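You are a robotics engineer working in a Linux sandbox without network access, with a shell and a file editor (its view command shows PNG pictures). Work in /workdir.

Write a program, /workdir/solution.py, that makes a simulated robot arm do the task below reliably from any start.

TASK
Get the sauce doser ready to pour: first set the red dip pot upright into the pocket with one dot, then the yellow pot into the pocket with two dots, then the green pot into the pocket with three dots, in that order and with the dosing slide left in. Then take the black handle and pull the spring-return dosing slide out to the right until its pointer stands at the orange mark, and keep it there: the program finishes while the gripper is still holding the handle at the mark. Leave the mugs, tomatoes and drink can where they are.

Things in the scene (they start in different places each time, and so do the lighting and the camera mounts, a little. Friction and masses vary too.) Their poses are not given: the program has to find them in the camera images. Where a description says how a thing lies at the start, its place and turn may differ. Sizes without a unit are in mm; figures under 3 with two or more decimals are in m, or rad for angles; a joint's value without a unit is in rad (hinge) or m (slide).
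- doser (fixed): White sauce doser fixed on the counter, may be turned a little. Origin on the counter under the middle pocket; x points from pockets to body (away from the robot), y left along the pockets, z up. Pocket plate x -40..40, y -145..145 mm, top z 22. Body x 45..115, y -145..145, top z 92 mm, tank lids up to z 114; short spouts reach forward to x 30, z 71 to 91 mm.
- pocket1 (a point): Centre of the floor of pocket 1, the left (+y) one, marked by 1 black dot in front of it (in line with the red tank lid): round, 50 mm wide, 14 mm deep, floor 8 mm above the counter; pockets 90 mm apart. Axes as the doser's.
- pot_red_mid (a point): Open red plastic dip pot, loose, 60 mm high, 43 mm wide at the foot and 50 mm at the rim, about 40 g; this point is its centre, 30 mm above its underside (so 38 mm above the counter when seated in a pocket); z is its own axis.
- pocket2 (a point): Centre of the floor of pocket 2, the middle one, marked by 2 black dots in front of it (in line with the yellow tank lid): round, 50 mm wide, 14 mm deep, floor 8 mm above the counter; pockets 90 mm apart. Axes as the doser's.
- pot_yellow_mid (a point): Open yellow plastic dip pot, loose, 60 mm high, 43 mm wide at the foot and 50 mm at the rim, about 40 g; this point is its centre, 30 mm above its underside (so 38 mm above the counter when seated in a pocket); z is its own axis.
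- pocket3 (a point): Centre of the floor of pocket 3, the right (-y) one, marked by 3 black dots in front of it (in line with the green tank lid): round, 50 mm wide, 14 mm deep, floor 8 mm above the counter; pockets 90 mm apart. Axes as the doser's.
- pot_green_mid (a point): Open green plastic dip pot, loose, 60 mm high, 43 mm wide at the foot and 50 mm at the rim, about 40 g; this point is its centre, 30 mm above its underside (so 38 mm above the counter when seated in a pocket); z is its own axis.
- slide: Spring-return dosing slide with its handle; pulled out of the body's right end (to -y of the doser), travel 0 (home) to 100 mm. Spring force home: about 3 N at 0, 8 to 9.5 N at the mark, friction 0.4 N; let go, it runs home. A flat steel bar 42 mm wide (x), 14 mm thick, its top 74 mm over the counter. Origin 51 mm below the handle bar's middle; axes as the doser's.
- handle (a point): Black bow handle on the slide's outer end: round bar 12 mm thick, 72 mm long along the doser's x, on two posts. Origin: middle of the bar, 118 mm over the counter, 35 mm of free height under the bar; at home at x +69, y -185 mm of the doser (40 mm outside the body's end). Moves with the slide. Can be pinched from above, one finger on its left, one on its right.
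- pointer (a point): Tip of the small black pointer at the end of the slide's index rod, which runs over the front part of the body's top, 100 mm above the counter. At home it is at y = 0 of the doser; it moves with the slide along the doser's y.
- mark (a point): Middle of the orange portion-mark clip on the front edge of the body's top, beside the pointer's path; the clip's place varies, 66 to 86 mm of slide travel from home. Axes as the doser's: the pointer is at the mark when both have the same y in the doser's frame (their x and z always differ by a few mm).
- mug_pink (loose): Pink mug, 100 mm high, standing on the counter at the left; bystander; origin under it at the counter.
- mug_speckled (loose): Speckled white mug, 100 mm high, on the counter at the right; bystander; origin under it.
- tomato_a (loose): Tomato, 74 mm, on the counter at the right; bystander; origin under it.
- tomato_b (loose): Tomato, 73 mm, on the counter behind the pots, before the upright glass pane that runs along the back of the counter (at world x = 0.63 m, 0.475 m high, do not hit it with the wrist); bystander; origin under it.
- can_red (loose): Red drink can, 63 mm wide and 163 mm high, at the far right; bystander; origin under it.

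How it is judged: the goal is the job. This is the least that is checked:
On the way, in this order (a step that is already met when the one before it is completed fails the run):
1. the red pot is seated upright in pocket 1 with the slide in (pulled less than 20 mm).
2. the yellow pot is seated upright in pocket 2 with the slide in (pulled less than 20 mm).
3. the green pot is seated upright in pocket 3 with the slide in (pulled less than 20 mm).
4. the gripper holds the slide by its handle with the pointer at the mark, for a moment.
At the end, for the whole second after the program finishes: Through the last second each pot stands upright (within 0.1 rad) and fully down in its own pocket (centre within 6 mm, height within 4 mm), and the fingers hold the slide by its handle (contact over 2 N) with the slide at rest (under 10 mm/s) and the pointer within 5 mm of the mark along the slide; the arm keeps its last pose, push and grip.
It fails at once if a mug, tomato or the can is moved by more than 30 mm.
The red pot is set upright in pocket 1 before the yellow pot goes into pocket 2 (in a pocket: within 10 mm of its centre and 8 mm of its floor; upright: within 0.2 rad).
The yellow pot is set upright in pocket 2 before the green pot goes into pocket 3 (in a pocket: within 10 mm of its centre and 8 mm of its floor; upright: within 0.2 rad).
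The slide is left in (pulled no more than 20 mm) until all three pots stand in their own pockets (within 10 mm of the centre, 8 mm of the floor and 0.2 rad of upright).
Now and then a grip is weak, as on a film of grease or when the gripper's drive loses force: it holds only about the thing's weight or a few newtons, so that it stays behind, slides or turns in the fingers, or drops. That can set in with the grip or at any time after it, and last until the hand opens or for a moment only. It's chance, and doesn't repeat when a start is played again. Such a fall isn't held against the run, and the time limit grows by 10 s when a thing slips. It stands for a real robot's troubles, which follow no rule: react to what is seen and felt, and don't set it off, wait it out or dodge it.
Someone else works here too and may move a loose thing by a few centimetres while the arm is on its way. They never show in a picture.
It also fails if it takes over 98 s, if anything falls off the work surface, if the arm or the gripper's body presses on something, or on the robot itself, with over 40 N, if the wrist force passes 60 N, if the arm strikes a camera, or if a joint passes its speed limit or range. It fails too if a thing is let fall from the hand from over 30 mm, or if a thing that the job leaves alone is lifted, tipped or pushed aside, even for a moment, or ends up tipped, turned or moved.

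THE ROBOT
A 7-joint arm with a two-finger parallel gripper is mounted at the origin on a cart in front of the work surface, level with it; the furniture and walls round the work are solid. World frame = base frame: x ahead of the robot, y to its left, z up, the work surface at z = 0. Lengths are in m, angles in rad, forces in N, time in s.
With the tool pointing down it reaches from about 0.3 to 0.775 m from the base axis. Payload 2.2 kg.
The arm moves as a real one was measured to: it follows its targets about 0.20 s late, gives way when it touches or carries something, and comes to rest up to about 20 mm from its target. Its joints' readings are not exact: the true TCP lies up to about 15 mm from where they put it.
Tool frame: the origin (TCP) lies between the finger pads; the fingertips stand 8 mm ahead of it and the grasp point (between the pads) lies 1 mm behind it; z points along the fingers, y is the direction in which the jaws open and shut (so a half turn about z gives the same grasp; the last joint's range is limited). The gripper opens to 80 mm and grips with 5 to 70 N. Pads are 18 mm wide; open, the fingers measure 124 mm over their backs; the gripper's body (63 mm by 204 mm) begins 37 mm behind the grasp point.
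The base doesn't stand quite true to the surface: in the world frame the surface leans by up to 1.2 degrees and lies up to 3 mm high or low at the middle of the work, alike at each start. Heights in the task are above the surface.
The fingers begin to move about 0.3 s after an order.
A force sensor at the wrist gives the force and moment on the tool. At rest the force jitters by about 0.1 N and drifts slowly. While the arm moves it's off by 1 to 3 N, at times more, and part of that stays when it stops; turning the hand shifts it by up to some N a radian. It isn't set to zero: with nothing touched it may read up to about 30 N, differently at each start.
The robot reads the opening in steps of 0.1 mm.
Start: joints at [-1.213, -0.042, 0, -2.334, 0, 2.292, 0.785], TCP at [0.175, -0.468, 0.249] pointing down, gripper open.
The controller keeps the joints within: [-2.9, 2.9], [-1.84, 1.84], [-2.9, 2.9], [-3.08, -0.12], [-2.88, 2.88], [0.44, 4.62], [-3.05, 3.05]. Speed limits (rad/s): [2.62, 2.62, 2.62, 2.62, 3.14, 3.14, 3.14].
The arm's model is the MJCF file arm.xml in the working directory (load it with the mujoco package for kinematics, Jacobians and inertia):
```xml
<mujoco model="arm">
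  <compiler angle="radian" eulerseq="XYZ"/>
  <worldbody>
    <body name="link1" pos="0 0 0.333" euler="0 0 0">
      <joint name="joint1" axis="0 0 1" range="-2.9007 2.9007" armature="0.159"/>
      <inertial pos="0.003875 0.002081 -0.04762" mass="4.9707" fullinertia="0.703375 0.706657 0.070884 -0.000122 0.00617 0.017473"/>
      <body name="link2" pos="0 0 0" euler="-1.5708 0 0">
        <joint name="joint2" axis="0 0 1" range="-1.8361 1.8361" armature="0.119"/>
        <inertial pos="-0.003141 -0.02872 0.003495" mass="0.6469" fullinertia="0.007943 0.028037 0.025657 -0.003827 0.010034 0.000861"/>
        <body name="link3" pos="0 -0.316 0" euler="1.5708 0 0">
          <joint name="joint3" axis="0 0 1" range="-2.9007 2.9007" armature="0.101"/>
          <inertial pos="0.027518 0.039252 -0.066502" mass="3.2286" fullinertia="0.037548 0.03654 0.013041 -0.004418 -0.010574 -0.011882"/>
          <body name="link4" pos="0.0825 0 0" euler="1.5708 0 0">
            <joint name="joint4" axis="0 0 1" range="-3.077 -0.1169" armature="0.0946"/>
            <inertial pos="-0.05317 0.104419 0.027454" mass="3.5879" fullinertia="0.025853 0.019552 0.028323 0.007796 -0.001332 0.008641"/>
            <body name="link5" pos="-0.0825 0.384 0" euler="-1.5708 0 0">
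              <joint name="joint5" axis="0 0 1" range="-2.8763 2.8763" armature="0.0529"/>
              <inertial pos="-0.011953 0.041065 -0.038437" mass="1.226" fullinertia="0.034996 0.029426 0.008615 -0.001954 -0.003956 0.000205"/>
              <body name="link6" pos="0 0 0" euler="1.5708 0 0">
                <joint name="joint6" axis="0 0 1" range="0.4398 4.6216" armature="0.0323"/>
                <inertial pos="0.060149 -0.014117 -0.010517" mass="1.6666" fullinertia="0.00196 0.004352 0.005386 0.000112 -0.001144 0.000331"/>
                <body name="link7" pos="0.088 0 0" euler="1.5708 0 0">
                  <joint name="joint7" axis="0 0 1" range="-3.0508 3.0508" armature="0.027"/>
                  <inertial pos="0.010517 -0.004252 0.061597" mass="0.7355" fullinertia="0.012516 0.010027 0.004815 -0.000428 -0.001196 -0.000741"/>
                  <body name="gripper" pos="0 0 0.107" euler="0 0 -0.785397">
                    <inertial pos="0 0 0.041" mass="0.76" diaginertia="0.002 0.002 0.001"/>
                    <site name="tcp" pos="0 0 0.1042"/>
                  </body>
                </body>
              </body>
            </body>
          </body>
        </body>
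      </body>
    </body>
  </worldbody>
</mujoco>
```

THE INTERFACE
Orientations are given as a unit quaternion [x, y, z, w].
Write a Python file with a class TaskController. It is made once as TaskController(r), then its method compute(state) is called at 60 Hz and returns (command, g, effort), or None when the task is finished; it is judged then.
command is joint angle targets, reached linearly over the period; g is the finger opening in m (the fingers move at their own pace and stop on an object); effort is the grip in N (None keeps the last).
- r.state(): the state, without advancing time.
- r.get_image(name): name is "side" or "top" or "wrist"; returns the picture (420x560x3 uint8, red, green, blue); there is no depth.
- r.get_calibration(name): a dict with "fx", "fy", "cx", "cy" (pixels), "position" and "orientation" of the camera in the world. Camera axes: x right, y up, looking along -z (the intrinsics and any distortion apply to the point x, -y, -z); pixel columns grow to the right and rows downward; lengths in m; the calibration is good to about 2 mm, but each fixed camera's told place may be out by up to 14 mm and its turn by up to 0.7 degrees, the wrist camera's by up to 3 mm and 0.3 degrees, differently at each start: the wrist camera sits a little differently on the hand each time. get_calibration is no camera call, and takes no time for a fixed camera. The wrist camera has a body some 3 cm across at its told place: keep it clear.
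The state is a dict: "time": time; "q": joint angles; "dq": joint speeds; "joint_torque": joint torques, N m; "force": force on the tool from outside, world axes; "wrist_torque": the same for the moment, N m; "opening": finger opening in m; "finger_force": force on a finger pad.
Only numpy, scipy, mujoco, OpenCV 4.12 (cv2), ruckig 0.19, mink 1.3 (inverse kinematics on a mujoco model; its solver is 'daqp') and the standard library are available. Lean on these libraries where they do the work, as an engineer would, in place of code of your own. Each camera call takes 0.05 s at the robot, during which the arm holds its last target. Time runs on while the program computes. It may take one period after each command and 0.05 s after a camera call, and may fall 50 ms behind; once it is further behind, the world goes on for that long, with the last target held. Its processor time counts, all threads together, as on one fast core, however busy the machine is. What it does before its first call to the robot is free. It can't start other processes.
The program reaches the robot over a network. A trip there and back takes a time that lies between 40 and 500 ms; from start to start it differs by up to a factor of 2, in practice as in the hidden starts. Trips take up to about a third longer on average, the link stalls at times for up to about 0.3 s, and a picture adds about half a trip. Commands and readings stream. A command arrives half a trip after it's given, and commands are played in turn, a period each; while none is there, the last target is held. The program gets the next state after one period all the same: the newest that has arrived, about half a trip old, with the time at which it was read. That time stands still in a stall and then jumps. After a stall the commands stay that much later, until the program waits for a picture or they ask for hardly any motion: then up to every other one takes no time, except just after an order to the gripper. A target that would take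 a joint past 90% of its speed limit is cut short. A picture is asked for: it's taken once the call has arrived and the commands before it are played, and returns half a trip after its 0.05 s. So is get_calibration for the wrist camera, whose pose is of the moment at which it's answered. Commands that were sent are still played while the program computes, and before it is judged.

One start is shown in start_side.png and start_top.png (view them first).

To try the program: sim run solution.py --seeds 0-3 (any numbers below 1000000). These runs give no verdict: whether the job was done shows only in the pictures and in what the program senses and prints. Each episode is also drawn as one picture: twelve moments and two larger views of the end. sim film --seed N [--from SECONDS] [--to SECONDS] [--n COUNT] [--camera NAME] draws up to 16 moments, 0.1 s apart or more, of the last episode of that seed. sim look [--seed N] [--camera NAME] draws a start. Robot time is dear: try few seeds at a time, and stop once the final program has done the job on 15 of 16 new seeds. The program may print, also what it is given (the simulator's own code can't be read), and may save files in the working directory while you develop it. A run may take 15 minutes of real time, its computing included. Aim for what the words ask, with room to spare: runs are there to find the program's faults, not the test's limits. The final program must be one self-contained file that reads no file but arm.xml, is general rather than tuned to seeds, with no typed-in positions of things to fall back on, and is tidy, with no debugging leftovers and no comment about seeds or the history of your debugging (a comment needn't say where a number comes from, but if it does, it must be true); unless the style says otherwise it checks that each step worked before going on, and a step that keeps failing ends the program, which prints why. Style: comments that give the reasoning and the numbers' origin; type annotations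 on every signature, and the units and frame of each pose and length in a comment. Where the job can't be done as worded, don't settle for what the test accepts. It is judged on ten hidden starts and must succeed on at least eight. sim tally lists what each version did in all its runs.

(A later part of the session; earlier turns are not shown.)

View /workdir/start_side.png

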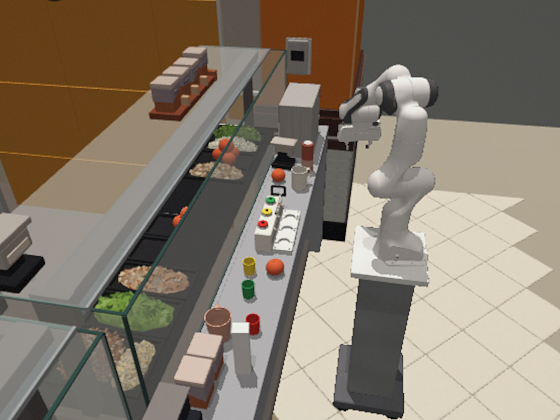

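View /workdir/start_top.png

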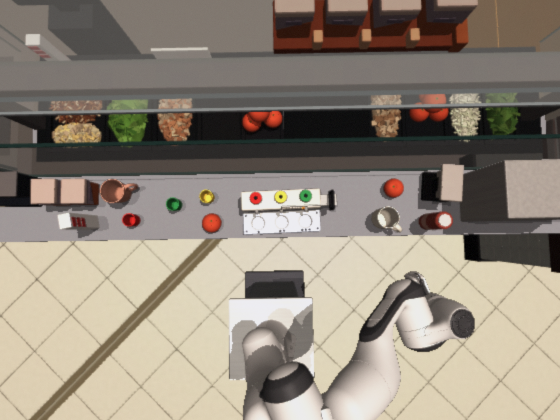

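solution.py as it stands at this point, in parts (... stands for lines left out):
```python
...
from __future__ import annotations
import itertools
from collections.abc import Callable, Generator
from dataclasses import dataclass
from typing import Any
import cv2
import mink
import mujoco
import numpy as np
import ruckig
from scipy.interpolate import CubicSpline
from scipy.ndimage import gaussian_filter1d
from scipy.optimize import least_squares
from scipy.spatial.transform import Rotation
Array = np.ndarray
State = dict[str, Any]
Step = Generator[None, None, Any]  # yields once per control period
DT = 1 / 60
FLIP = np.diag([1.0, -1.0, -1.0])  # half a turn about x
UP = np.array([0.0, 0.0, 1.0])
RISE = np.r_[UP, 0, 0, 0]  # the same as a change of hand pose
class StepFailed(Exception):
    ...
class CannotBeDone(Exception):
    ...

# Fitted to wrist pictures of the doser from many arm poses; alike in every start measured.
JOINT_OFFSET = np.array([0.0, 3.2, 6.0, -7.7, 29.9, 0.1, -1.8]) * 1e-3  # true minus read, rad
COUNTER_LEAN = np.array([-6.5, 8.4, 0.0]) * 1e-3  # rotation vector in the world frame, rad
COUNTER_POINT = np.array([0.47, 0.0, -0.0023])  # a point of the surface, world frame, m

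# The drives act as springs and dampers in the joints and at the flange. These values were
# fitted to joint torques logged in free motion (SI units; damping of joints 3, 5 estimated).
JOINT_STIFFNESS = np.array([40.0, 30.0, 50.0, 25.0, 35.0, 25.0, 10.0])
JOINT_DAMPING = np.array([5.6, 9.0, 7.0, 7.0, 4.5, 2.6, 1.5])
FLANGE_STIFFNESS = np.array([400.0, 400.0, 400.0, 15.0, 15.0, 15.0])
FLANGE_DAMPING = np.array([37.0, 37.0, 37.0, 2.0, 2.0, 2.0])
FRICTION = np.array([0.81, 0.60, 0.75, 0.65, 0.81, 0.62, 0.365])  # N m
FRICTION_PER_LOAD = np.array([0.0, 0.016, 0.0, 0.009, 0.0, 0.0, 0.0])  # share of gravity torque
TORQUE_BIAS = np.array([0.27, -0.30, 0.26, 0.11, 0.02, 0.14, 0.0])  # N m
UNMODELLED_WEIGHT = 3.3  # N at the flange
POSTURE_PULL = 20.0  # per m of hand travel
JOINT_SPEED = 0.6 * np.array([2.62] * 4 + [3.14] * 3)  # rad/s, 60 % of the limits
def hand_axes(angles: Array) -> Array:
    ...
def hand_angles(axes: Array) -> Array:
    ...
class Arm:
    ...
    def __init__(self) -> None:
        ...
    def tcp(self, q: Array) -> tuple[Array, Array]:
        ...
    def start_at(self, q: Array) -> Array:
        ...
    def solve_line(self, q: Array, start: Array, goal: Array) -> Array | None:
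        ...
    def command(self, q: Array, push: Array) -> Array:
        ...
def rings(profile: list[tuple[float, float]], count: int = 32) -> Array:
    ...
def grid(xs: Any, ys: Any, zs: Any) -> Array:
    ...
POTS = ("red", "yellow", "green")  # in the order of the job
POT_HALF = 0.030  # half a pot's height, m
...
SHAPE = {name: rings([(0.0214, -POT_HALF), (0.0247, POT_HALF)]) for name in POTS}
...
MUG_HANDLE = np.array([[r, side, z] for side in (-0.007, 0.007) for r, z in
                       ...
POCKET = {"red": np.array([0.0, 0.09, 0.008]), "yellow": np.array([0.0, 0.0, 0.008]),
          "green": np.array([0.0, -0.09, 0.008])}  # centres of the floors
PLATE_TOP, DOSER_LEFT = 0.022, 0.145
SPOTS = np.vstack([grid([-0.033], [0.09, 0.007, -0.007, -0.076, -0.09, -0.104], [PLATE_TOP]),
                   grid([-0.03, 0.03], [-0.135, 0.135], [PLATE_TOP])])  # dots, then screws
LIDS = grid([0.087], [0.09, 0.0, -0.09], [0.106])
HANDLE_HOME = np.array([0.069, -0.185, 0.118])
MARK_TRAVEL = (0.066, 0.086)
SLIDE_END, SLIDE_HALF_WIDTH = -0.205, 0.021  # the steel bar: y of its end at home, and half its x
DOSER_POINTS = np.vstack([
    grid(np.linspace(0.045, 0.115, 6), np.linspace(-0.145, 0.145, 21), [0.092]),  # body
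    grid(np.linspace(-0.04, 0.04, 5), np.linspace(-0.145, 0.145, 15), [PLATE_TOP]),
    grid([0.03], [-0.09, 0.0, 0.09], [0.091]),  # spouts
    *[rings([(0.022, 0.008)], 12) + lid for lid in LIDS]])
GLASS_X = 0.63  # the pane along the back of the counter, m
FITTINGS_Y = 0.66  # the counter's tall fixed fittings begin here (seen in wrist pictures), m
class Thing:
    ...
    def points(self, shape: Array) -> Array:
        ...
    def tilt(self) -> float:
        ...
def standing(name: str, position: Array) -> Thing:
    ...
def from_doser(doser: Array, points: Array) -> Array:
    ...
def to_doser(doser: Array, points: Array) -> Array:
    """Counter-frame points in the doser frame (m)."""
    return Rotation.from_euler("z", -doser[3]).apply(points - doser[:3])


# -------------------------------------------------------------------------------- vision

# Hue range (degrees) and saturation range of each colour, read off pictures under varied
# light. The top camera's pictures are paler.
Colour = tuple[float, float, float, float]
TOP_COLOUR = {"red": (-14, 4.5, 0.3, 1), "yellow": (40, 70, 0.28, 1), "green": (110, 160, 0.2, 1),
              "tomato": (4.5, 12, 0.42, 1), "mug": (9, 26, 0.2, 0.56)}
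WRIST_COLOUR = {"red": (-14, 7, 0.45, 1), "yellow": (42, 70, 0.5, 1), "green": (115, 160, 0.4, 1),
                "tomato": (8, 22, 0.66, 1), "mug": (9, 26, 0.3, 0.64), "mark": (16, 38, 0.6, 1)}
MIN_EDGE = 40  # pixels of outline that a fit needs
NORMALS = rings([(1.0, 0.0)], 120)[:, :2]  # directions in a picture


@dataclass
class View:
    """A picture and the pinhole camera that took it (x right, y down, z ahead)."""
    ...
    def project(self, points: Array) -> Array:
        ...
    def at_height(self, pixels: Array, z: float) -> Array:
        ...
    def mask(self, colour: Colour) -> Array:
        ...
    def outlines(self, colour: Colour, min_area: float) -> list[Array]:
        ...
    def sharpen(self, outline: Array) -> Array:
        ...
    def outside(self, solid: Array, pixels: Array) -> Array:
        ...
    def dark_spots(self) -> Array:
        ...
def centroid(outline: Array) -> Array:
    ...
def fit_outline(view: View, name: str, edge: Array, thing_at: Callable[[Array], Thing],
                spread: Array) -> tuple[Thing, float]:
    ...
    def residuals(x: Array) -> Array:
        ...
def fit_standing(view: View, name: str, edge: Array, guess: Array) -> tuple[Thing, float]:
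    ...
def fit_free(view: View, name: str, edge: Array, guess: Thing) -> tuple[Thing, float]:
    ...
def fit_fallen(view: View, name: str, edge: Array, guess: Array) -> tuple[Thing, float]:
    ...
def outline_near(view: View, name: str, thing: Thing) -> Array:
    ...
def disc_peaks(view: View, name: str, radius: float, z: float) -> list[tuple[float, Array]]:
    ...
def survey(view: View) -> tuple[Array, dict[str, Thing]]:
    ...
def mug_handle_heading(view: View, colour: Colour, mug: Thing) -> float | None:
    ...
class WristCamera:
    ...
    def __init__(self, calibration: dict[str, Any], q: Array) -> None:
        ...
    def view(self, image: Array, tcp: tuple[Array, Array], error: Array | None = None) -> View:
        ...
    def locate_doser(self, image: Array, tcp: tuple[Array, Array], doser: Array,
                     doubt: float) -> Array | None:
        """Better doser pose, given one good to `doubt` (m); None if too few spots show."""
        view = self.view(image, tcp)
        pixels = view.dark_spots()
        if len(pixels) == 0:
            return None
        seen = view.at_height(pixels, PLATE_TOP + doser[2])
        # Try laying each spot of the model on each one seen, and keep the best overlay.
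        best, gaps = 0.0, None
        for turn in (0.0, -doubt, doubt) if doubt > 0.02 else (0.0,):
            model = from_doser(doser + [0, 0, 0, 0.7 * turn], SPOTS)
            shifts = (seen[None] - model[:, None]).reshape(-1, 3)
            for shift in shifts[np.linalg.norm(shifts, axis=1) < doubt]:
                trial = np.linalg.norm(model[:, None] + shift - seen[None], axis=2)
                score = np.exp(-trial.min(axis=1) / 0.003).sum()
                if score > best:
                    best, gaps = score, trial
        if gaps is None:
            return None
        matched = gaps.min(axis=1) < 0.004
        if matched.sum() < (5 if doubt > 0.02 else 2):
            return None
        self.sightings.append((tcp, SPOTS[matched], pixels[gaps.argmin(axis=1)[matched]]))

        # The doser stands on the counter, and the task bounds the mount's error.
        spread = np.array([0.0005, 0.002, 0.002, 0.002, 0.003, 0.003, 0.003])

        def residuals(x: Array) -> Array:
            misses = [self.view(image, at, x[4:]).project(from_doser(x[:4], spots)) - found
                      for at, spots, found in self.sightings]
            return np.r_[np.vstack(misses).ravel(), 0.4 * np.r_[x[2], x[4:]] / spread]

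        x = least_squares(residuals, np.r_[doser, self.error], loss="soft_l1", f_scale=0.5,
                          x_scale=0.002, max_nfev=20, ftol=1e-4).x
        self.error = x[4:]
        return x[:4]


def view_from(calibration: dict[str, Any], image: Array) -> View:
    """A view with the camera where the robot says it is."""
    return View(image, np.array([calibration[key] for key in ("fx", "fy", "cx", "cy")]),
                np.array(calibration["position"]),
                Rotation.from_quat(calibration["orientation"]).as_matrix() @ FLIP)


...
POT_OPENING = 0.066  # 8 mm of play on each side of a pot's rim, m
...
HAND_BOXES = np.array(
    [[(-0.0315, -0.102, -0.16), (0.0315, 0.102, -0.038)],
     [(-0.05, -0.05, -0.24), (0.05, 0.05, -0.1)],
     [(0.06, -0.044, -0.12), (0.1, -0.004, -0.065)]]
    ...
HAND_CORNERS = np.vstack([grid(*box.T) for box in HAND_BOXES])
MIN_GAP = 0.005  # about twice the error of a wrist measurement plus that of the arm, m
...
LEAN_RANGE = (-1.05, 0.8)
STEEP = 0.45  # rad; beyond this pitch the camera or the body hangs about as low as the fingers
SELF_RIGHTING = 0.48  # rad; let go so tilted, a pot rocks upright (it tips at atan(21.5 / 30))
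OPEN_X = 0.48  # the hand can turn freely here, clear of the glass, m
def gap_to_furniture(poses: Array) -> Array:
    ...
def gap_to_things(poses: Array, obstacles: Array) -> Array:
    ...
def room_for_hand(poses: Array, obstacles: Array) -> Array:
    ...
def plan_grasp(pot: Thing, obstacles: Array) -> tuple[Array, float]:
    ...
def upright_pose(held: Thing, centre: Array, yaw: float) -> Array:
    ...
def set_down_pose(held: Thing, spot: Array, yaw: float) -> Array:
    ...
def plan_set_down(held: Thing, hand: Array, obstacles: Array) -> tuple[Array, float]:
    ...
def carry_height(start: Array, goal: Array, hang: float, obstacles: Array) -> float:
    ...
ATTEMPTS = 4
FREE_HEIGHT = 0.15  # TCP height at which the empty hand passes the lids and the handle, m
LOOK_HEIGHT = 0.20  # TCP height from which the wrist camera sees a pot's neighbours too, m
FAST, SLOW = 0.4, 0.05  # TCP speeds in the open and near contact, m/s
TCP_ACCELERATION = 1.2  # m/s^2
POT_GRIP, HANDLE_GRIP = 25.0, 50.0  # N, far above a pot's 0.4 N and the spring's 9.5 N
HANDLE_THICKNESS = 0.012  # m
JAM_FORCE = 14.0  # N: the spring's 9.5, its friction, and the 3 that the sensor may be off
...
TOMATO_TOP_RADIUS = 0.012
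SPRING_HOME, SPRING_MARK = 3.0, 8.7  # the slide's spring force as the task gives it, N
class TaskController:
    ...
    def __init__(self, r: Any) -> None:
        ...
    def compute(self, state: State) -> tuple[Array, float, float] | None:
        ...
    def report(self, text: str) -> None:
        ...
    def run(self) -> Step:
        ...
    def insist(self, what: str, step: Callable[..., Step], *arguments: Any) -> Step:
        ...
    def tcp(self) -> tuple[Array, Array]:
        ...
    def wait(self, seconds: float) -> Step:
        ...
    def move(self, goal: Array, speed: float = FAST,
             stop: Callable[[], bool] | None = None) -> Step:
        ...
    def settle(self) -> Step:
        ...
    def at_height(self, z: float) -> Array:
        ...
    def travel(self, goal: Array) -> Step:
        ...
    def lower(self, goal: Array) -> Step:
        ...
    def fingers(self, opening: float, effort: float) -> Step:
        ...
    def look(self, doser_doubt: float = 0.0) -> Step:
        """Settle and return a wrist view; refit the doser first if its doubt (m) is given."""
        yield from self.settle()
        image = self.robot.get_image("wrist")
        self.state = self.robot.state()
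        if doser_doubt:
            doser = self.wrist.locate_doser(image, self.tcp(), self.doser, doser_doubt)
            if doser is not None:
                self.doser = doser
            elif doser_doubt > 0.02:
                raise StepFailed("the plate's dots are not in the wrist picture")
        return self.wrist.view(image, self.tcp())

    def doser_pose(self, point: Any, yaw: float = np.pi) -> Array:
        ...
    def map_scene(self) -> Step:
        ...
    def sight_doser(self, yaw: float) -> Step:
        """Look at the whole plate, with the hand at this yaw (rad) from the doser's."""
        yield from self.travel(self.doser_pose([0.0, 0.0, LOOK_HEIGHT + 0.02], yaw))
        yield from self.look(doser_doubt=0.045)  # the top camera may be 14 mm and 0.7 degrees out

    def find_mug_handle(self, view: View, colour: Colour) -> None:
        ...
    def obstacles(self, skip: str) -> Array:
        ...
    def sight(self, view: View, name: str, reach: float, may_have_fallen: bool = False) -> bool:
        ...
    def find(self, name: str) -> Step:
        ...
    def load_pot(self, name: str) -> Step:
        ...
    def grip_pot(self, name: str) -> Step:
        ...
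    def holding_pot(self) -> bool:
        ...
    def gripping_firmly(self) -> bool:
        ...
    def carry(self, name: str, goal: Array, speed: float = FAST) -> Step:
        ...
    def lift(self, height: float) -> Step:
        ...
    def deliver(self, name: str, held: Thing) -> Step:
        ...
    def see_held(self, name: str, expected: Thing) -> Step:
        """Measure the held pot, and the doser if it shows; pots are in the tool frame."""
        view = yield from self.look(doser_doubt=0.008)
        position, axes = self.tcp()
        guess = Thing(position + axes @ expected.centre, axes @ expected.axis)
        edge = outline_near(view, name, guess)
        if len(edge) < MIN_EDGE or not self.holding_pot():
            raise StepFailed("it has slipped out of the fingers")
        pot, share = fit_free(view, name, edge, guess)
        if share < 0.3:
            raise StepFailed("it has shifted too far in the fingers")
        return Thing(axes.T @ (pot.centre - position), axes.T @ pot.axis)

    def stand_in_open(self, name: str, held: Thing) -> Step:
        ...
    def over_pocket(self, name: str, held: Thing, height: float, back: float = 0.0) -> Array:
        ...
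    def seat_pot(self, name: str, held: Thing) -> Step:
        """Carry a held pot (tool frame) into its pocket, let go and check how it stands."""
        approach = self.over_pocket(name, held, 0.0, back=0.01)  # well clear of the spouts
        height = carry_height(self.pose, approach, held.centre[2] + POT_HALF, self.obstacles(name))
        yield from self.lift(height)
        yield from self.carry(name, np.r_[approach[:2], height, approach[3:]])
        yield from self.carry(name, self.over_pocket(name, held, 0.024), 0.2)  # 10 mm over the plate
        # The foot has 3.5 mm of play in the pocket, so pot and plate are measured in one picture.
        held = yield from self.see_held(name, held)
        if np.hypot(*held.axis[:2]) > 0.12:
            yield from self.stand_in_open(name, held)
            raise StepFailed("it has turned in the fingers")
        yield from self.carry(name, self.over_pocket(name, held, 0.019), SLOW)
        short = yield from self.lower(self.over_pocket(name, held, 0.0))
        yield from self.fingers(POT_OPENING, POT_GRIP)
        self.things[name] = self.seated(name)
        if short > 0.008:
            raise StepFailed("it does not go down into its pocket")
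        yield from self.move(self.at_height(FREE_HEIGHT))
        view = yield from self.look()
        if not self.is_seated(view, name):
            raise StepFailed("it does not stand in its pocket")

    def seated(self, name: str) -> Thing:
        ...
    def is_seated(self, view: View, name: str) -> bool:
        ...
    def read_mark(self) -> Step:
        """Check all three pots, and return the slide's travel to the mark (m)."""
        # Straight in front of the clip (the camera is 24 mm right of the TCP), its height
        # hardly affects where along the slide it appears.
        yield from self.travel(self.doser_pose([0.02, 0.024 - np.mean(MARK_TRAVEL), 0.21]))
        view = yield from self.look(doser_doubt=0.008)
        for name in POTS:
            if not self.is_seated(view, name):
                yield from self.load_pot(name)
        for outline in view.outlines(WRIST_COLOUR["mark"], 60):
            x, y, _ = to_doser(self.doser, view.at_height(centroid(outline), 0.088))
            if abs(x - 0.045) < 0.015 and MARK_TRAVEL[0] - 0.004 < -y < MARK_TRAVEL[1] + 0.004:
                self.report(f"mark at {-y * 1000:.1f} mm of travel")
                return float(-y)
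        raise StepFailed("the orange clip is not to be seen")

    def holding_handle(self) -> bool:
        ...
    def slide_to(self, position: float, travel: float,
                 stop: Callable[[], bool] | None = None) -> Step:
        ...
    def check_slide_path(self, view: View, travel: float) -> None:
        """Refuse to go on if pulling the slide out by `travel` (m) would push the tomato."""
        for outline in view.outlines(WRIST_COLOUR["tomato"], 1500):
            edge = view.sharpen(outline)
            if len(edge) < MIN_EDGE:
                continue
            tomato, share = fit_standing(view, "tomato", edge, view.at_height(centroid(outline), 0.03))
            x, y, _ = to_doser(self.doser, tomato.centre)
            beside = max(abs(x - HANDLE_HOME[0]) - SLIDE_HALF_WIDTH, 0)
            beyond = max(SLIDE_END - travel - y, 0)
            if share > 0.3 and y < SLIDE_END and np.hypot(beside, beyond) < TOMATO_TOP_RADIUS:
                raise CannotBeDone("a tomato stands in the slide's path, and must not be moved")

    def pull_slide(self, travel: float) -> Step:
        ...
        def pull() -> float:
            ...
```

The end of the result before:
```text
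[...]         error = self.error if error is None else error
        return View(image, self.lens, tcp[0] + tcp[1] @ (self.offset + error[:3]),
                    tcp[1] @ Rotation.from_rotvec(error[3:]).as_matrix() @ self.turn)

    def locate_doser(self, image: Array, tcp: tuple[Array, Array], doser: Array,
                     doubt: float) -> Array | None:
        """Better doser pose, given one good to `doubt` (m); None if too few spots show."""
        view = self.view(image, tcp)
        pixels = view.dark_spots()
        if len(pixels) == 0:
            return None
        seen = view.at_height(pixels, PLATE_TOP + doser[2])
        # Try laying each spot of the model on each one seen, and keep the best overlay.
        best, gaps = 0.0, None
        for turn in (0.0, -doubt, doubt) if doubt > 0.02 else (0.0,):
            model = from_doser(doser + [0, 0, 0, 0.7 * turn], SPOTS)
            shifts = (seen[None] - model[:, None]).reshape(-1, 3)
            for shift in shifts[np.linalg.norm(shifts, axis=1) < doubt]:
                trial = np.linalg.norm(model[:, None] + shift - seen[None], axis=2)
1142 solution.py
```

```bash
cd /workdir; python - <<'E'
s=open('solution.py').read()
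s=s.replace('''        for turn in (0.0, -doubt, doubt) if doubt > 0.02 else (0.0,):
            model = from_doser(doser + [0, 0, 0, 0.7 * turn], SPOTS)''','''        for turn in (0.0, -0.03, 0.03) if doubt > FINE_DOUBT else (0.0,):  # rad
            model = from_doser(doser + [0, 0, 0, turn], SPOTS)''')
s=s.replace("(5 if doubt > 0.02 else 2)","(5 if doubt > FINE_DOUBT else 2)").replace("elif doser_doubt > 0.02:","elif doser_doubt > FINE_DOUBT:").replace("doser_doubt=0.008","FINE_DOUBT")
s=s.replace("self.look(doser_doubt=0.045)  # the top camera may be 14 mm and 0.7 degrees out","self.look(ROUGH_DOUBT)")
s=s.replace("MIN_EDGE = 40 ","""# How far off the doser's position may be, m: from the top camera (which may be 14 mm and
# 0.7 degrees out at 1.4 m), and once the wrist camera has seen it.
ROUGH_DOUBT, FINE_DOUBT = 0.045, 0.008
MIN_EDGE = 40 """)
s=s.replace("# fitted to joint torques logged in free motion (SI units; damping of joints 3, 5 estimated).","# fitted to joint torques logged in free motion, then rounded (SI units; the damping of joints\n# 3 and 5 is an estimate).")
s=s.replace('''    """A view with the camera where the robot says it is."""''','''    """A view with the camera where the robot says it is (world frame, within 1 degree of the
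    counter frame)."""''')
s=s.replace('''        yield from self.carry(name, self.over_pocket(name, held, 0.024), 0.2)  # 10 mm over the plate
        # The foot has 3.5 mm of play in the pocket, so pot and plate are measured in one picture.
''','''        # The foot has only 3.5 mm of play in the pocket, so stop with it 10 mm over the plate
        # and measure pot and plate in one picture.
        yield from self.carry(name, self.over_pocket(name, held, 0.024), 0.2)
''')
s=s.replace('''            tomato, share = fit_standing(view, "tomato", edge, view.at_height(centroid(outline), 0.03))
''','''            guess = view.at_height(centroid(outline), 0.03)
            tomato, share = fit_standing(view, "tomato", edge, guess)
''')
open('solution.py','w').write(s)
E
sed -n '508,660p' solution.py
```

```bash
cd /workdir; sed -n '660,1150p' solution.py
```

```text

POT_OPENING = 0.066  # 8 mm of play on each side of a pot's rim, m
# Boxes round the hand as pairs of opposite corners, tool frame, m: the body, the wrist above
# it, the camera, and each finger's tip and root at POT_OPENING. The body and the fingers'
# roots are as the task gives them; the rest is estimated with some to spare.
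HAND_BOXES = np.array(
    [[(-0.0315, -0.102, -0.16), (0.0315, 0.102, -0.038)],
     [(-0.05, -0.05, -0.24), (0.05, 0.05, -0.1)],
     [(0.06, -0.044, -0.12), (0.1, -0.004, -0.065)]]
    + [[(-0.01, side * POT_OPENING / 2, top), (0.01, side * (POT_OPENING / 2 + thick), end)]
       for side in (-1, 1) for thick, top, end in [(0.013, -0.012, 0.008), (0.022, -0.038, -0.012)]])
HAND_CORNERS = np.vstack([grid(*box.T) for box in HAND_BOXES])
MIN_GAP = 0.005  # about twice the error of a wrist measurement plus that of the arm, m
# Pitches at which the wrist, and on the other side the camera, still clear the counter, rad.
LEAN_RANGE = (-1.05, 0.8)
STEEP = 0.45  # rad; beyond this pitch the camera or the body hangs about as low as the fingers
SELF_RIGHTING = 0.48  # rad; let go so tilted, a pot rocks upright (it tips at atan(21.5 / 30))
OPEN_X = 0.48  # the hand can turn freely here, clear of the glass, m


def gap_to_furniture(poses: Array) -> Array:
    """For each hand pose, the gap (m) to the glass, the fittings or the counter."""
    corners = poses[:, :3, None] + hand_axes(poses[:, 3:]) @ HAND_CORNERS.T
    return np.min([GLASS_X - corners[:, 0], FITTINGS_Y - corners[:, 1], corners[:, 2]], axis=(0, 2))


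def gap_to_things(poses: Array, obstacles: Array) -> Array:
    """For each hand pose, the gap (m, negative inside) to obstacle points (counter frame)."""
    local = ((obstacles[None] - poses[:, None, :3]) @ hand_axes(poses[:, 3:])).astype(np.float32)
    gap = np.ones(len(poses))
    for one, other in HAND_BOXES.astype(np.float32):
        x, y, z = np.moveaxis(np.abs(local - (one + other) / 2) - np.abs(one - other) / 2, 2, 0)
        away = np.sqrt(np.maximum(x, 0) ** 2 + np.maximum(y, 0) ** 2 + np.maximum(z, 0) ** 2)
        within = np.minimum(np.maximum(np.maximum(x, y), z), 0)
        gap = np.minimum(gap, (away + within).min(axis=1, initial=1.0))
    return gap


def room_for_hand(poses: Array, obstacles: Array) -> Array:
    """For hand poses close together, the gap (m) to everything when coming down from above."""
    tcp = poses[0, :3]
    near = obstacles[(np.linalg.norm(obstacles[:, :2] - tcp[:2], axis=1) < 0.17)
                     & (obstacles[:, 2] > tcp[2] - 0.04)]
    near = np.vstack([near, near[near[:, 2] > tcp[2] + 0.02] - 0.03 * UP])  # met on the way down
    return np.minimum(gap_to_furniture(poses), gap_to_things(poses, near))


def plan_grasp(pot: Thing, obstacles: Array) -> tuple[Array, float]:
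    """The hand pose for gripping a pot across its width below the rim, and its gap (m).

    The long gripper body passes lower than the mug and the doser, with the glass close behind,
    so the hand is turned until it clears them. Failing that it grips higher up, and failing
    that it leans. A fallen pot is gripped from above, so that leaning the hand will stand it up.
    """
    middle = np.arctan2(pot.centre[1], pot.centre[0]) + np.pi / 4  # yaw with joint 7 at zero
    if pot.tilt() < 0.25:
        yaws = np.radians(np.arange(70, 256, 5))
        upright, pitches = grid(yaws, [0], [0]), [0, 0.2, 0.35]
        # (depth of the TCP under the rim in m, angles, gap needed in m). At 13 mm the rim is
        # above the pads, so the pot's taper helps to hold it.
        choices = [(0.013, upright, 2 * MIN_GAP), (0.008, upright, MIN_GAP),
                   (0.008, grid(yaws, pitches, [0, -0.1, 0.1, -0.2, 0.2]), MIN_GAP),
                   (0.005, grid(yaws, pitches, [0, -0.15, 0.15, -0.27, 0.27]), 0.0)]
    else:
        heading = np.arctan2(pot.axis[1], pot.axis[0])
        # Lean the hand towards the rim by enough that the pot can be set down within
        # SELF_RIGHTING of upright, with the camera over either the rim or the foot.
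        leans = np.array([0.0, 0.15, 0.3, 0.45, 0.6, 0.75])
        back, forth = (leans[pot.tilt() - leans < abs(end) + SELF_RIGHTING] for end in LEAN_RANGE)
        angles = np.vstack([grid([heading, heading + 2 * np.pi], back, [0]),
                            grid([heading - np.pi, heading + np.pi], -forth, [0])])
        choices = [(0.015, angles, 0.002)]
    for depth, angles, needed in choices:
        angles = angles[np.abs(angles[:, 0] - middle) < 2.85]
        point = pot.centre + pot.axis * (POT_HALF - depth)
        poses = np.c_[np.tile(point, (len(angles), 1)), angles]
        gaps = room_for_hand(poses, obstacles)
        # Beyond 15 mm more room buys nothing, and the plainest grasp wins.
        awkward = np.abs(angles - [np.pi, 0, 0]) @ [0.001, 0.006, 0.015]
        best = np.argmax(np.where(gaps >= needed, np.minimum(gaps, 0.015) - awkward, -1))
        if gaps[best] >= needed:
            return poses[best], float(gaps[best])
    raise StepFailed("there is no room for the hand to grip it")


def upright_pose(held: Thing, centre: Array, yaw: float) -> Array:
    """The hand pose at this yaw that has a held pot (tool frame) upright at `centre` (m)."""
    x, y, z = FLIP @ held.axis
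    angles = np.array([yaw, -np.arcsin(x), np.arctan2(y, z)])
    return np.r_[centre - hand_axes(angles) @ held.centre, angles]


def set_down_pose(held: Thing, spot: Array, yaw: float) -> Array:
    """The hand pose at this yaw that rests a held pot (tool frame) on the counter at spot[:2]
    (m), as nearly upright as the hand can lean."""
    angles = upright_pose(held, spot, yaw)[3:]
    angles[1] = np.clip(angles[1], *LEAN_RANGE)
    axes = hand_axes(angles)
    foot = axes @ (held.centre - POT_HALF * held.axis)
    lowest = (held.points(SHAPE[POTS[0]]) @ axes[2]).min()
    return np.r_[spot[:2] - foot[:2], -lowest, angles]


def plan_set_down(held: Thing, hand: Array, obstacles: Array) -> tuple[Array, float]:
    """The nearest open spot (m) for standing a held pot (tool frame), and the yaw to do it at."""
    pitch = upright_pose(held, hand[:3], hand[3])[4]
    steep = abs(pitch) > STEEP
    spots = grid(np.arange(-0.04, 0.061, 0.02) + OPEN_X, np.arange(0.1, 0.53, 0.02), [POT_HALF])
    apart = np.linalg.norm(spots[:, None, :2] - obstacles[None, :, :2], axis=2).min(axis=1)
    # Near the base the arm is too close to singular to lean the hand. A steep lean needs more
    # reach still, and more room, because the pot's rim then overhangs its foot.
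    min_reach, min_apart = (0.55, 0.06) if steep else (0.52, 0.045)
    spots = spots[(apart > min_apart) & (np.linalg.norm(spots[:, :2], axis=1) > min_reach)]
    spots = spots[np.argsort(np.linalg.norm(spots[:, :2] - hand[:2], axis=1))]
    upright_hands = grid(np.linspace(1.6, 3.8, 12), [0], [0])
    for regrip_room, spot in itertools.product((3 * MIN_GAP, 1.5 * MIN_GAP), spots):
        # A steep lean goes towards the robot, where the wrist is off the counter.
        inwards = np.arctan2(spot[1], spot[0]) + np.pi * (pitch > 0)
        yaws = inwards + np.array([0.0, -0.2, 0.2]) if steep else hand[3:4]
        gaps = room_for_hand(np.array([set_down_pose(held, spot, yaw) for yaw in yaws]), obstacles)
        regrips = np.c_[np.tile(spot + 0.02 * UP, (len(upright_hands), 1)), upright_hands]
        if gaps.max() > MIN_GAP and room_for_hand(regrips, obstacles).max() > regrip_room:
            return spot, float(yaws[np.argmax(gaps > MIN_GAP)])
    raise StepFailed("there is no open place to stand it")


def carry_height(start: Array, goal: Array, hang: float, obstacles: Array) -> float:
    """Lowest TCP height (m) at which the hand, and a pot whose foot hangs `hang` (m) under the
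    TCP, pass everything between two poses. The lower it is, the less harm a slip does."""
    path = np.linspace(start, goal, 30)
    beside = np.linalg.norm(obstacles[None, :, :2] - path[:, None, :2], axis=2).min(axis=0)
    path[:, 2] = obstacles[beside < 0.036, 2].max(initial=0.0) + 0.012 + hang
    while path[0, 2] < 0.15 and gap_to_things(path, obstacles[beside < 0.13]).min() < 0.01:
        path[:, 2] += 0.01
    return float(path[0, 2])


# -------------------------------------------------------------------------------- the job

ATTEMPTS = 4
FREE_HEIGHT = 0.15  # TCP height at which the empty hand passes the lids and the handle, m
LOOK_HEIGHT = 0.20  # TCP height from which the wrist camera sees a pot's neighbours too, m
FAST, SLOW = 0.4, 0.05  # TCP speeds in the open and near contact, m/s
TCP_ACCELERATION = 1.2  # m/s^2
POT_GRIP, HANDLE_GRIP = 25.0, 50.0  # N, far above a pot's 0.4 N and the spring's 9.5 N
HANDLE_THICKNESS = 0.012  # m
JAM_FORCE = 14.0  # N: the spring's 9.5, its friction, and the 3 that the sensor may be off
# A tomato is some 63 mm high and the slide's underside is at 60 mm. The slide was measured to
# meet it 14.5 mm from its centre, and to jam on it; this is that less 2.5 mm of doubt, m.
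TOMATO_TOP_RADIUS = 0.012
SPRING_HOME, SPRING_MARK = 3.0, 8.7  # the slide's spring force as the task gives it, N
```

```text

class TaskController:
    """Runs the job as a generator that advances by one control period per compute() call."""

    def __init__(self, r: Any) -> None:
        self.arm = Arm()
        self.robot = r
        self.state: State = r.state()
        self.pose = self.arm.start_at(self.state["q"])  # commanded hand pose
        self.joints = self.arm.planned  # true angles for that pose, rad
        self.push = np.zeros(3)  # force that the TCP is to exert, N, counter frame
        self.opening, self.effort = 0.08, POT_GRIP  # m, N
        self.doser = np.zeros(4)  # x, y, z (m), yaw (rad), counter frame
        self.things: dict[str, Thing] = {}
        self.mug_heading = -np.pi / 2  # rad; its handle is taken to face the pots until seen

        calibration = r.get_calibration("wrist")
        # The call's round trip plus the arm's own lag: how late a command's effect shows, s.
        self.delay = r.state()["time"] - self.state["time"] + 0.15
        self.wrist = WristCamera(calibration, r.state()["q"])
        self.job = self.run()

    def compute(self, state: State) -> tuple[Array, float, float] | None:
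        """Joint targets (rad), finger opening (m) and grip (N), or None at the end."""
        self.state = state
        try:
            next(self.job)
        except StopIteration:
            return None
        except (StepFailed, CannotBeDone) as failure:
            self.report(f"stopping: {failure}")
            return None
        return self.arm.command(self.joints, self.push), self.opening, self.effort

    def report(self, text: str) -> None:
        """Print a line of progress."""
        print(f"{self.state['time']:5.1f} s  {text}")

    def run(self) -> Step:
        """The whole job."""
        yield from self.map_scene()
        for name in POTS:
            yield from self.insist(f"seating the {name} pot", self.load_pot, name)
        travel = yield from self.insist("reading the mark", self.read_mark)
        yield from self.insist("pulling the slide", self.pull_slide, travel)

    def insist(self, what: str, step: Callable[..., Step], *arguments: Any) -> Step:
        """Run a step until its checks pass, at most ATTEMPTS times."""
        for _ in range(ATTEMPTS):
            try:
                return (yield from step(*arguments))
            except StepFailed as failure:
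                self.report(f"{what}: {failure}")
        raise StepFailed(f"{what} failed {ATTEMPTS} times")

    # Motion and sensing.

    def tcp(self) -> tuple[Array, Array]:
        """Measured TCP position (m) and tool axes, counter frame."""
        return self.arm.tcp(self.state["q"])

    def wait(self, seconds: float) -> Step:
        """Hold still for this long on the robot's clock."""
        end = self.state["time"] + seconds
        while self.state["time"] < end:
            yield

    def move(self, goal: Array, speed: float = FAST,
             stop: Callable[[], bool] | None = None) -> Step:
        """Move straight to a pose at `speed` (m/s); tells whether stop() made it brake early."""
        if np.abs(goal - self.pose).max() < 1e-4:
            return False
        start, path = self.pose, self.arm.solve_line(self.joints, self.pose, goal)
        if path is None:
            raise StepFailed("the arm cannot reach there")
        # Progress is counted in the time that the way takes at full speed, of the TCP or of the
        # busiest joint; ruckig then shapes the start and the stop.
        distance = np.linalg.norm((goal - start)[:3])
        joint_times = (np.abs(np.diff(path, axis=0)) / JOINT_SPEED).max(axis=1)
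        times = gaussian_filter1d(np.maximum(joint_times, distance / speed / len(joint_times)), 2)
        progress = np.r_[0, np.cumsum(times)]
        way = CubicSpline(progress, np.c_[np.linspace(start, goal, len(path)), path])
        ramp = max(distance / TCP_ACCELERATION, 0.35 * joint_times.sum()) / progress[-1]  # s
        request, result = ruckig.InputParameter(1), ruckig.OutputParameter(1)
        request.current_position, request.target_position = [0.0], [progress[-1]]
        request.max_velocity, request.max_acceleration = [1.0], [1 / ramp]
        request.max_jerk = [7 / ramp]
        timer, working, stopped = ruckig.Ruckig(1, DT), True, False
        while working:
            if stop is not None and stop():
                stopped = True
                request.control_interface = ruckig.ControlInterface.Velocity
            working = timer.update(request, result) == ruckig.Result.Working
            result.pass_to_input(request)
            self.pose, self.joints = np.split(way(min(result.new_position[0], progress[-1])), [6])
            yield
        return stopped

    def settle(self) -> Step:
        """Wait until the commands sent have played out and the arm is at rest."""
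        yield from self.wait(self.delay)
        end = self.state["time"] + 1.0
        while np.abs(self.state["dq"]).max() > 0.01 and self.state["time"] < end:
            yield

    def at_height(self, z: float) -> Array:
        """The commanded pose with its height changed to z (m)."""
        return np.r_[self.pose[:2], z, self.pose[3:]]

    def travel(self, goal: Array) -> Step:
        """Take the hand to a pose, crossing the counter above everything on it."""
        leaning = max(abs(self.pose[4]), abs(goal[4])) > STEEP
        height = LOOK_HEIGHT if leaning else FREE_HEIGHT
        yield from self.move(self.at_height(max(self.pose[2], height)))
        above = np.r_[goal[:2], max(goal[2], height), goal[3:]]
        gaps = gap_to_furniture(np.linspace(self.pose, above, 20))
        if leaning or gaps.min() < min(gaps[0], gaps[-1], MIN_GAP):  # turn away from the glass
            for end in (self.pose, goal):
                yield from self.move(np.array([min(end[0], OPEN_X), end[1], height, end[3], 0, 0]))
        yield from self.move(above)
        yield from self.move(goal)

    def lower(self, goal: Array) -> Step:
        """Move slowly to a pose, feeling for contact; returns how far short it ends (m)."""
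        free = self.state["force"]
        # The reading is off by up to 3 N while the arm moves.
        yield from self.move(goal, SLOW, lambda: np.linalg.norm(self.state["force"] - free) > 6)
        yield from self.settle()
        return float(np.linalg.norm(self.tcp()[0] - goal[:3]))

    def fingers(self, opening: float, effort: float) -> Step:
        """Order the fingers to an opening (m) with a grip (N); wait until they arrive or clamp."""
        closing = opening < self.opening
        self.opening, self.effort = opening, effort
        end = self.state["time"] + self.delay + 1.5
        while abs(self.state["opening"] - opening) > 0.002 and self.state["time"] < end:
            if closing and self.state["finger_force"] > 0.8 * effort:
                return
            yield

    def look(self, doser_doubt: float = 0.0) -> Step:
        """Settle and return a wrist view; refit the doser first if its doubt (m) is given."""
        yield from self.settle()
        image = self.robot.get_image("wrist")
        self.state = self.robot.state()
        if doser_doubt:
            doser = self.wrist.locate_doser(image, self.tcp(), self.doser, doser_doubt)
            if doser is not None:
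                self.doser = doser
            elif doser_doubt > FINE_DOUBT:
                raise StepFailed("the plate's dots are not in the wrist picture")
        return self.wrist.view(image, self.tcp())

    def doser_pose(self, point: Any, yaw: float = np.pi) -> Array:
        """Hand pose pointing down at a doser-frame point (m). At a yaw of pi from the doser's
        the jaws lie along the pockets and the camera is on the robot's side."""
        return np.r_[from_doser(self.doser, np.array(point)), self.doser[3] + yaw, 0, 0]

    # The map.

    def map_scene(self) -> Step:
        """Find everything from above, then fix the doser and the camera's mount from close by."""
        top = view_from(self.robot.get_calibration("top"), self.robot.get_image("top"))
        self.doser, self.things = survey(top)
        if "mug" in self.things:
            self.find_mug_handle(top, TOP_COLOUR["mug"])
        rough = self.doser
        # Two views a quarter turn apart tell the mount's error from the doser's position.
        for yaw in (np.pi / 2, np.pi):
            yield from self.insist("finding the doser", self.sight_doser, yaw)
        for thing in self.things.values():  # the top camera is as far off for these
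            thing.centre[:2] += (self.doser - rough)[:2]
        for name in [name for name in SHAPE if name not in self.things]:
            # The top camera has missed it, so search the counter left of the doser.
            self.things[name] = standing(name, self.doser[:3] + [0, DOSER_LEFT + 0.25, 0])
            yield from self.insist(f"finding '{name}'", self.find, name)

    def sight_doser(self, yaw: float) -> Step:
        """Look at the whole plate, with the hand at this yaw (rad) from the doser's."""
        yield from self.travel(self.doser_pose([0.0, 0.0, LOOK_HEIGHT + 0.02], yaw))
        yield from self.look(ROUGH_DOUBT)

    def find_mug_handle(self, view: View, colour: Colour) -> None:
        """Note which way the mug's handle sticks out, if the view shows it."""
        heading = mug_handle_heading(view, colour, self.things["mug"])
        if heading is not None:
            self.mug_heading = heading

    def obstacles(self, skip: str) -> Array:
        """Points (m, counter frame) on everything but the named pot."""
        handle = Rotation.from_euler("z", self.mug_heading).apply(MUG_HANDLE)
        return np.vstack([from_doser(self.doser, DOSER_POINTS), handle + self.things["mug"].centre]
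                         + [thing.points(SHAPE[name]) for name, thing in self.things.items()
                            if name != skip])

    def sight(self, view: View, name: str, reach: float, may_have_fallen: bool = False) -> bool:
        """Update a thing from a wrist view, if it shows within `reach` (m) of where it was."""
        known = self.things[name]
        lids = view.project(from_doser(self.doser, LIDS))  # they have the pots' colours
        fits = []
        for outline in view.outlines(WRIST_COLOUR[name], 400):
            guess = view.at_height(centroid(outline), known.centre[2])
            edge = view.sharpen(outline)
            if (np.linalg.norm(guess - known.centre) > reach or len(edge) < MIN_EDGE
                    or guess[0] > GLASS_X + 0.02
                    or np.linalg.norm(lids - centroid(outline), axis=1).min() < 25):
                continue
            fits.append(fit_standing(view, name, edge, guess))
            if fits[-1][1] < 0.8:  # partly hidden, or not standing on the counter
                fits.append(fit_standing(view, name, edge, known.centre))
            if may_have_fallen and max(share for _, share in fits) < 0.8:
                fits.append(fit_free(view, name, edge, known))
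                if fits[-1][1] < 0.8:
                    fits.append(fit_fallen(view, name, edge, guess))
        thing, share = max(fits, key=lambda fit: fit[1], default=(known, 0.0))
        if share < (0.55 if may_have_fallen else 0.3):
            return False
        self.things[name] = thing
        return True

    def find(self, name: str) -> Step:
        """Look down on a thing and its neighbours, searching along the counter if it is lost;
        returns the view."""
        x, y, _ = self.things[name].centre
        for along in (0.0, -0.2, 0.2):
            yield from self.travel(np.array([min(x + 0.02, OPEN_X + 0.03),
                                             np.clip(y + 0.02 + along, -0.3, 0.54),
                                             LOOK_HEIGHT, np.pi, 0, 0]))
            view = yield from self.look()
            if self.sight(view, name, 0.5, may_have_fallen=name in POTS):
                break
        else:
            raise StepFailed("it is not to be seen")
        for other, thing in self.things.items():
            close = np.linalg.norm(thing.centre - self.things[name].centre) < 0.22
            if other != name and close and to_doser(self.doser, thing.centre)[1] > DOSER_LEFT:
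                if self.sight(view, other, 0.1) and other == "mug":
                    self.find_mug_handle(view, WRIST_COLOUR["mug"])
        return view

    # The pots.

    def load_pot(self, name: str) -> Step:
        """Bring a pot to its pocket, by way of an open place if the hand must lean to grip it."""
        for _ in range(ATTEMPTS):
            view = yield from self.find(name)
            if self.is_seated(view, name):
                return
            held = yield from self.grip_pot(name)
            if (yield from self.deliver(name, held)):
                return
        raise StepFailed("it cannot be brought to where an upright hand can grip it")

    def grip_pot(self, name: str) -> Step:
        """Close the fingers on a pot; returns the pot in the tool frame."""
        self.opening = POT_OPENING
        for _ in range(ATTEMPTS):
            planned = self.things[name]
            grasp, gap = plan_grasp(planned, self.obstacles(name))
            # Someone may move the pot meanwhile, so look again from just over it.
            yield from self.travel(grasp + (0.035 if planned.tilt() < 0.25 else 0.05) * RISE)
            view = yield from self.look()
            if not self.sight(view, name, 0.1, may_have_fallen=True):
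                raise StepFailed("it is gone from under the hand")
            pot = self.things[name]
            shift = pot.centre - planned.centre
            if np.linalg.norm(shift) < 0.004 and pot.axis @ planned.axis > 0.99:
                break
        else:
            raise StepFailed("it keeps moving")
        if (yield from self.lower(grasp + np.r_[shift, 0, 0, 0])) > 0.005:
            raise StepFailed("the hand met something on the way down")
        position, axes = self.tcp()
        yield from self.fingers(0.0, POT_GRIP)
        if not (self.holding_pot() and self.gripping_firmly()):
            yield from self.fingers(POT_OPENING, POT_GRIP)
            raise StepFailed("the fingers have no firm hold on it")
        self.report(f"{name} pot gripped with {gap * 1000:.0f} mm of room")
        return Thing(axes.T @ (pot.centre - position) * [1, 0, 1], axes.T @ pot.axis)

    def holding_pot(self) -> bool:
        """Whether the fingers stand about as far apart as a pot is wide (43 to 50 mm)."""
        return 0.040 < self.state["opening"] < 0.056

    def gripping_firmly(self) -> bool:
        """Whether the pads press with at least half of the force ordered."""
        return self.state["finger_force"] > 0.5 * self.effort

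    def carry(self, name: str, goal: Array, speed: float = FAST) -> Step:
        """Move with a pot in the hand; if it drops, stop and note where to look for it."""
        for _ in self.move(goal, speed, lambda: not self.holding_pot()):
            if self.holding_pot():
                self.things[name] = standing(name, self.tcp()[0])
            yield
        if not self.holding_pot():
            raise StepFailed("it has slipped out of the fingers")

    def lift(self, height: float) -> Step:
        """Raise a gripped pot to a TCP height (m); put it straight back if the grip weakens."""
        start = self.pose
        if (yield from self.move(self.at_height(height), FAST, lambda: not self.gripping_firmly())):
            yield from self.settle()
            if self.holding_pot():
                yield from self.lower(start)
                yield from self.fingers(POT_OPENING, POT_GRIP)
            raise StepFailed("the grip gave way")

    def deliver(self, name: str, held: Thing) -> Step:
        """Put a held pot (tool frame) down; tells whether that was in its pocket."""
        grasp, before = self.pose, self.things[name]
        upright_hand = np.hypot(*held.axis[:2]) < 0.08
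        try:
            yield from (self.seat_pot if upright_hand else self.stand_in_open)(name, held)
        except StepFailed:
            if self.opening == 0.0 and self.holding_pot():  # never start over with a pot in hand
                yield from self.travel(grasp + 0.025 * RISE)
                yield from self.lower(grasp)
                yield from self.fingers(POT_OPENING, POT_GRIP)
                self.things[name] = before
            raise
        return bool(upright_hand)

    def see_held(self, name: str, expected: Thing) -> Step:
        """Measure the held pot, and the doser if it shows; pots are in the tool frame."""
        view = yield from self.look(FINE_DOUBT)
        position, axes = self.tcp()
        guess = Thing(position + axes @ expected.centre, axes @ expected.axis)
        edge = outline_near(view, name, guess)
        if len(edge) < MIN_EDGE or not self.holding_pot():
            raise StepFailed("it has slipped out of the fingers")
        pot, share = fit_free(view, name, edge, guess)
        if share < 0.3:
            raise StepFailed("it has shifted too far in the fingers")
        return Thing(axes.T @ (pot.centre - position), axes.T @ pot.axis)

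    def stand_in_open(self, name: str, held: Thing) -> Step:
        """Stand a held pot (tool frame) upright where the hand has room all round it."""
        obstacles = self.obstacles(name)
        spot, yaw = plan_set_down(held, self.pose, obstacles)
        goal = set_down_pose(held, spot, yaw)
        if max(abs(self.pose[4]), abs(goal[4])) > STEEP:
            yield from self.lift(LOOK_HEIGHT)
            yield from self.travel(goal + 0.02 * RISE)
        else:
            height = carry_height(self.pose, goal, goal[2], obstacles)
            yield from self.lift(height)
            yield from self.carry(name, np.r_[goal[:2], height, goal[3:]])
            yield from self.carry(name, goal + 0.012 * RISE, 0.2)
        self.things[name] = standing(name, spot)
        held = yield from self.see_held(name, held)
        yield from self.lower(set_down_pose(held, spot, yaw))
        yield from self.fingers(POT_OPENING, POT_GRIP)
        yield from self.move(self.pose + 0.03 * RISE, SLOW if abs(goal[4]) > STEEP else FAST)
        self.report(f"{name} pot stood in the open")

    def over_pocket(self, name: str, held: Thing, height: float, back: float = 0.0) -> Array:
        """Hand pose with the held pot (tool frame) upright, its foot `height` (m) over its
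        pocket's floor and `back` (m) from it towards the robot."""
        centre = from_doser(self.doser, POCKET[name] + [-back, 0, POT_HALF + height])
        return upright_pose(held, centre, self.doser[3] + np.pi)

    def seat_pot(self, name: str, held: Thing) -> Step:
        """Carry a held pot (tool frame) into its pocket, let go and check how it stands."""
        approach = self.over_pocket(name, held, 0.0, back=0.01)  # well clear of the spouts
        height = carry_height(self.pose, approach, held.centre[2] + POT_HALF, self.obstacles(name))
        yield from self.lift(height)
        yield from self.carry(name, np.r_[approach[:2], height, approach[3:]])
        # The foot has only 3.5 mm of play in the pocket, so stop with it 10 mm over the plate
        # and measure pot and plate in one picture.
        yield from self.carry(name, self.over_pocket(name, held, 0.024), 0.2)
        held = yield from self.see_held(name, held)
        if np.hypot(*held.axis[:2]) > 0.12:
            yield from self.stand_in_open(name, held)
            raise StepFailed("it has turned in the fingers")
        yield from self.carry(name, self.over_pocket(name, held, 0.019), SLOW)
        short = yield from self.lower(self.over_pocket(name, held, 0.0))
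        yield from self.fingers(POT_OPENING, POT_GRIP)
        self.things[name] = self.seated(name)
        if short > 0.008:
            raise StepFailed("it does not go down into its pocket")
        yield from self.move(self.at_height(FREE_HEIGHT))
        view = yield from self.look()
        if not self.is_seated(view, name):
            raise StepFailed("it does not stand in its pocket")

    def seated(self, name: str) -> Thing:
        """The pot as it should stand in its pocket."""
        return Thing(from_doser(self.doser, POCKET[name] + POT_HALF * UP), UP)

    def is_seated(self, view: View, name: str) -> bool:
        """Whether the view shows the pot upright on its pocket's floor.

        A pot that has missed stands 14 mm higher or leans on the pocket's edge. Either way its
        rim does not fit that of a seated pot within the pocket's 3.5 mm of play.
        """
        seated = self.seated(name)
        edge = outline_near(view, name, seated)
        mouth = from_doser(self.doser, rings([(0.025, PLATE_TOP)]) + POCKET[name] * [1, 1, 0])
        edge = edge[view.outside(mouth, edge) > 0]  # the plate hides the foot
        if len(edge) < MIN_EDGE:
            return False
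        pot, share = fit_outline(view, name, edge, lambda x: Thing(seated.centre + np.r_[x, 0], UP),
                                 np.full(2, 0.01))
        miss = np.linalg.norm(pot.centre - seated.centre)
        if share < 0.4 or miss > 0.005:
            return False
        self.report(f"{name} pot is seated, {miss * 1000:.1f} mm off centre")
        return True

    # The slide.

    def read_mark(self) -> Step:
        """Check all three pots, and return the slide's travel to the mark (m)."""
        # Straight in front of the clip (the camera is 24 mm right of the TCP), its height
        # hardly affects where along the slide it appears.
        yield from self.travel(self.doser_pose([0.02, 0.024 - np.mean(MARK_TRAVEL), 0.21]))
        view = yield from self.look(FINE_DOUBT)
        for name in POTS:
            if not self.is_seated(view, name):
                yield from self.load_pot(name)
        for outline in view.outlines(WRIST_COLOUR["mark"], 60):
            x, y, _ = to_doser(self.doser, view.at_height(centroid(outline), 0.088))
            if abs(x - 0.045) < 0.015 and MARK_TRAVEL[0] - 0.004 < -y < MARK_TRAVEL[1] + 0.004:
                self.report(f"mark at {-y * 1000:.1f} mm of travel")
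                return float(-y)
        raise StepFailed("the orange clip is not to be seen")

    def holding_handle(self) -> bool:
        """Whether the fingers are firmly shut on the handle's bar."""
        return abs(self.state["opening"] - HANDLE_THICKNESS) < 0.002 and self.gripping_firmly()

    def slide_to(self, position: float, travel: float,
                 stop: Callable[[], bool] | None = None) -> Step:
        """Command the held slide to `position`, leaning against its spring; the mark is at
        `travel` (both m from home)."""
        for _ in self.move(self.doser_pose(HANDLE_HOME - [0, position, 0]), SLOW, stop):
            out = (HANDLE_HOME - to_doser(self.doser, self.pose[:3]))[1]
            spring = np.interp(out, [0, 0.005, travel], [0, SPRING_HOME, SPRING_MARK])
            self.push = Rotation.from_euler("z", self.doser[3]).apply([0, -spring, 0])
            yield

    def check_slide_path(self, view: View, travel: float) -> None:
        """Refuse to go on if pulling the slide out by `travel` (m) would push the tomato."""
        for outline in view.outlines(WRIST_COLOUR["tomato"], 1500):
            edge = view.sharpen(outline)
            if len(edge) < MIN_EDGE:
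                continue
            guess = view.at_height(centroid(outline), 0.03)
            tomato, share = fit_standing(view, "tomato", edge, guess)
            x, y, _ = to_doser(self.doser, tomato.centre)
            beside = max(abs(x - HANDLE_HOME[0]) - SLIDE_HALF_WIDTH, 0)
            beyond = max(SLIDE_END - travel - y, 0)
            if share > 0.3 and y < SLIDE_END and np.hypot(beside, beyond) < TOMATO_TOP_RADIUS:
                raise CannotBeDone("a tomato stands in the slide's path, and must not be moved")

    def pull_slide(self, travel: float) -> Step:
        """Pinch the handle, pull it out by `travel` (m) and check that it rests there."""
        self.opening = 0.04
        yield from self.travel(self.doser_pose(HANDLE_HOME + 0.032 * UP))
        self.check_slide_path((yield from self.look(FINE_DOUBT)), travel)
        if (yield from self.lower(self.doser_pose(HANDLE_HOME))) > 0.005:
            raise StepFailed("the hand met something on the way down")
        unloaded = self.state["force"]
        yield from self.fingers(0.0, HANDLE_GRIP)

        def pull() -> float:
            return float((self.state["force"] - unloaded)[1])  # N

        target, jammed = travel, False
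        for _ in range(6):
            yield from self.slide_to(target, travel,
                                     lambda: pull() > JAM_FORCE or not self.holding_handle())
            yield from self.look(FINE_DOUBT)
            jammed = pull() > JAM_FORCE - 1
            if jammed or not self.holding_handle():
                break
            # The pointer is out of the camera's sight here, but it moves with the bar, which
            # the fingers hold centred on the TCP.
            miss = travel - (HANDLE_HOME - to_doser(self.doser, self.tcp()[0]))[1]
            self.report(f"slide {miss * 1000:+.1f} mm short of the mark, pulling {pull():.1f} N")
            if abs(miss) < 0.001 and pull() > SPRING_HOME:
                self.report("done: holding the slide at the mark")
                return
            target = (HANDLE_HOME - to_doser(self.doser, self.pose[:3]))[1] + miss
        problem = "it does not rest at the mark" if self.holding_handle() else "the grip gave way"
        yield from self.slide_to(0.0, travel)  # lead it home, so that it does not snap back
        yield from self.fingers(0.04, HANDLE_GRIP)
        if jammed:
            raise CannotBeDone("something blocks the slide")
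        raise StepFailed(problem)
```

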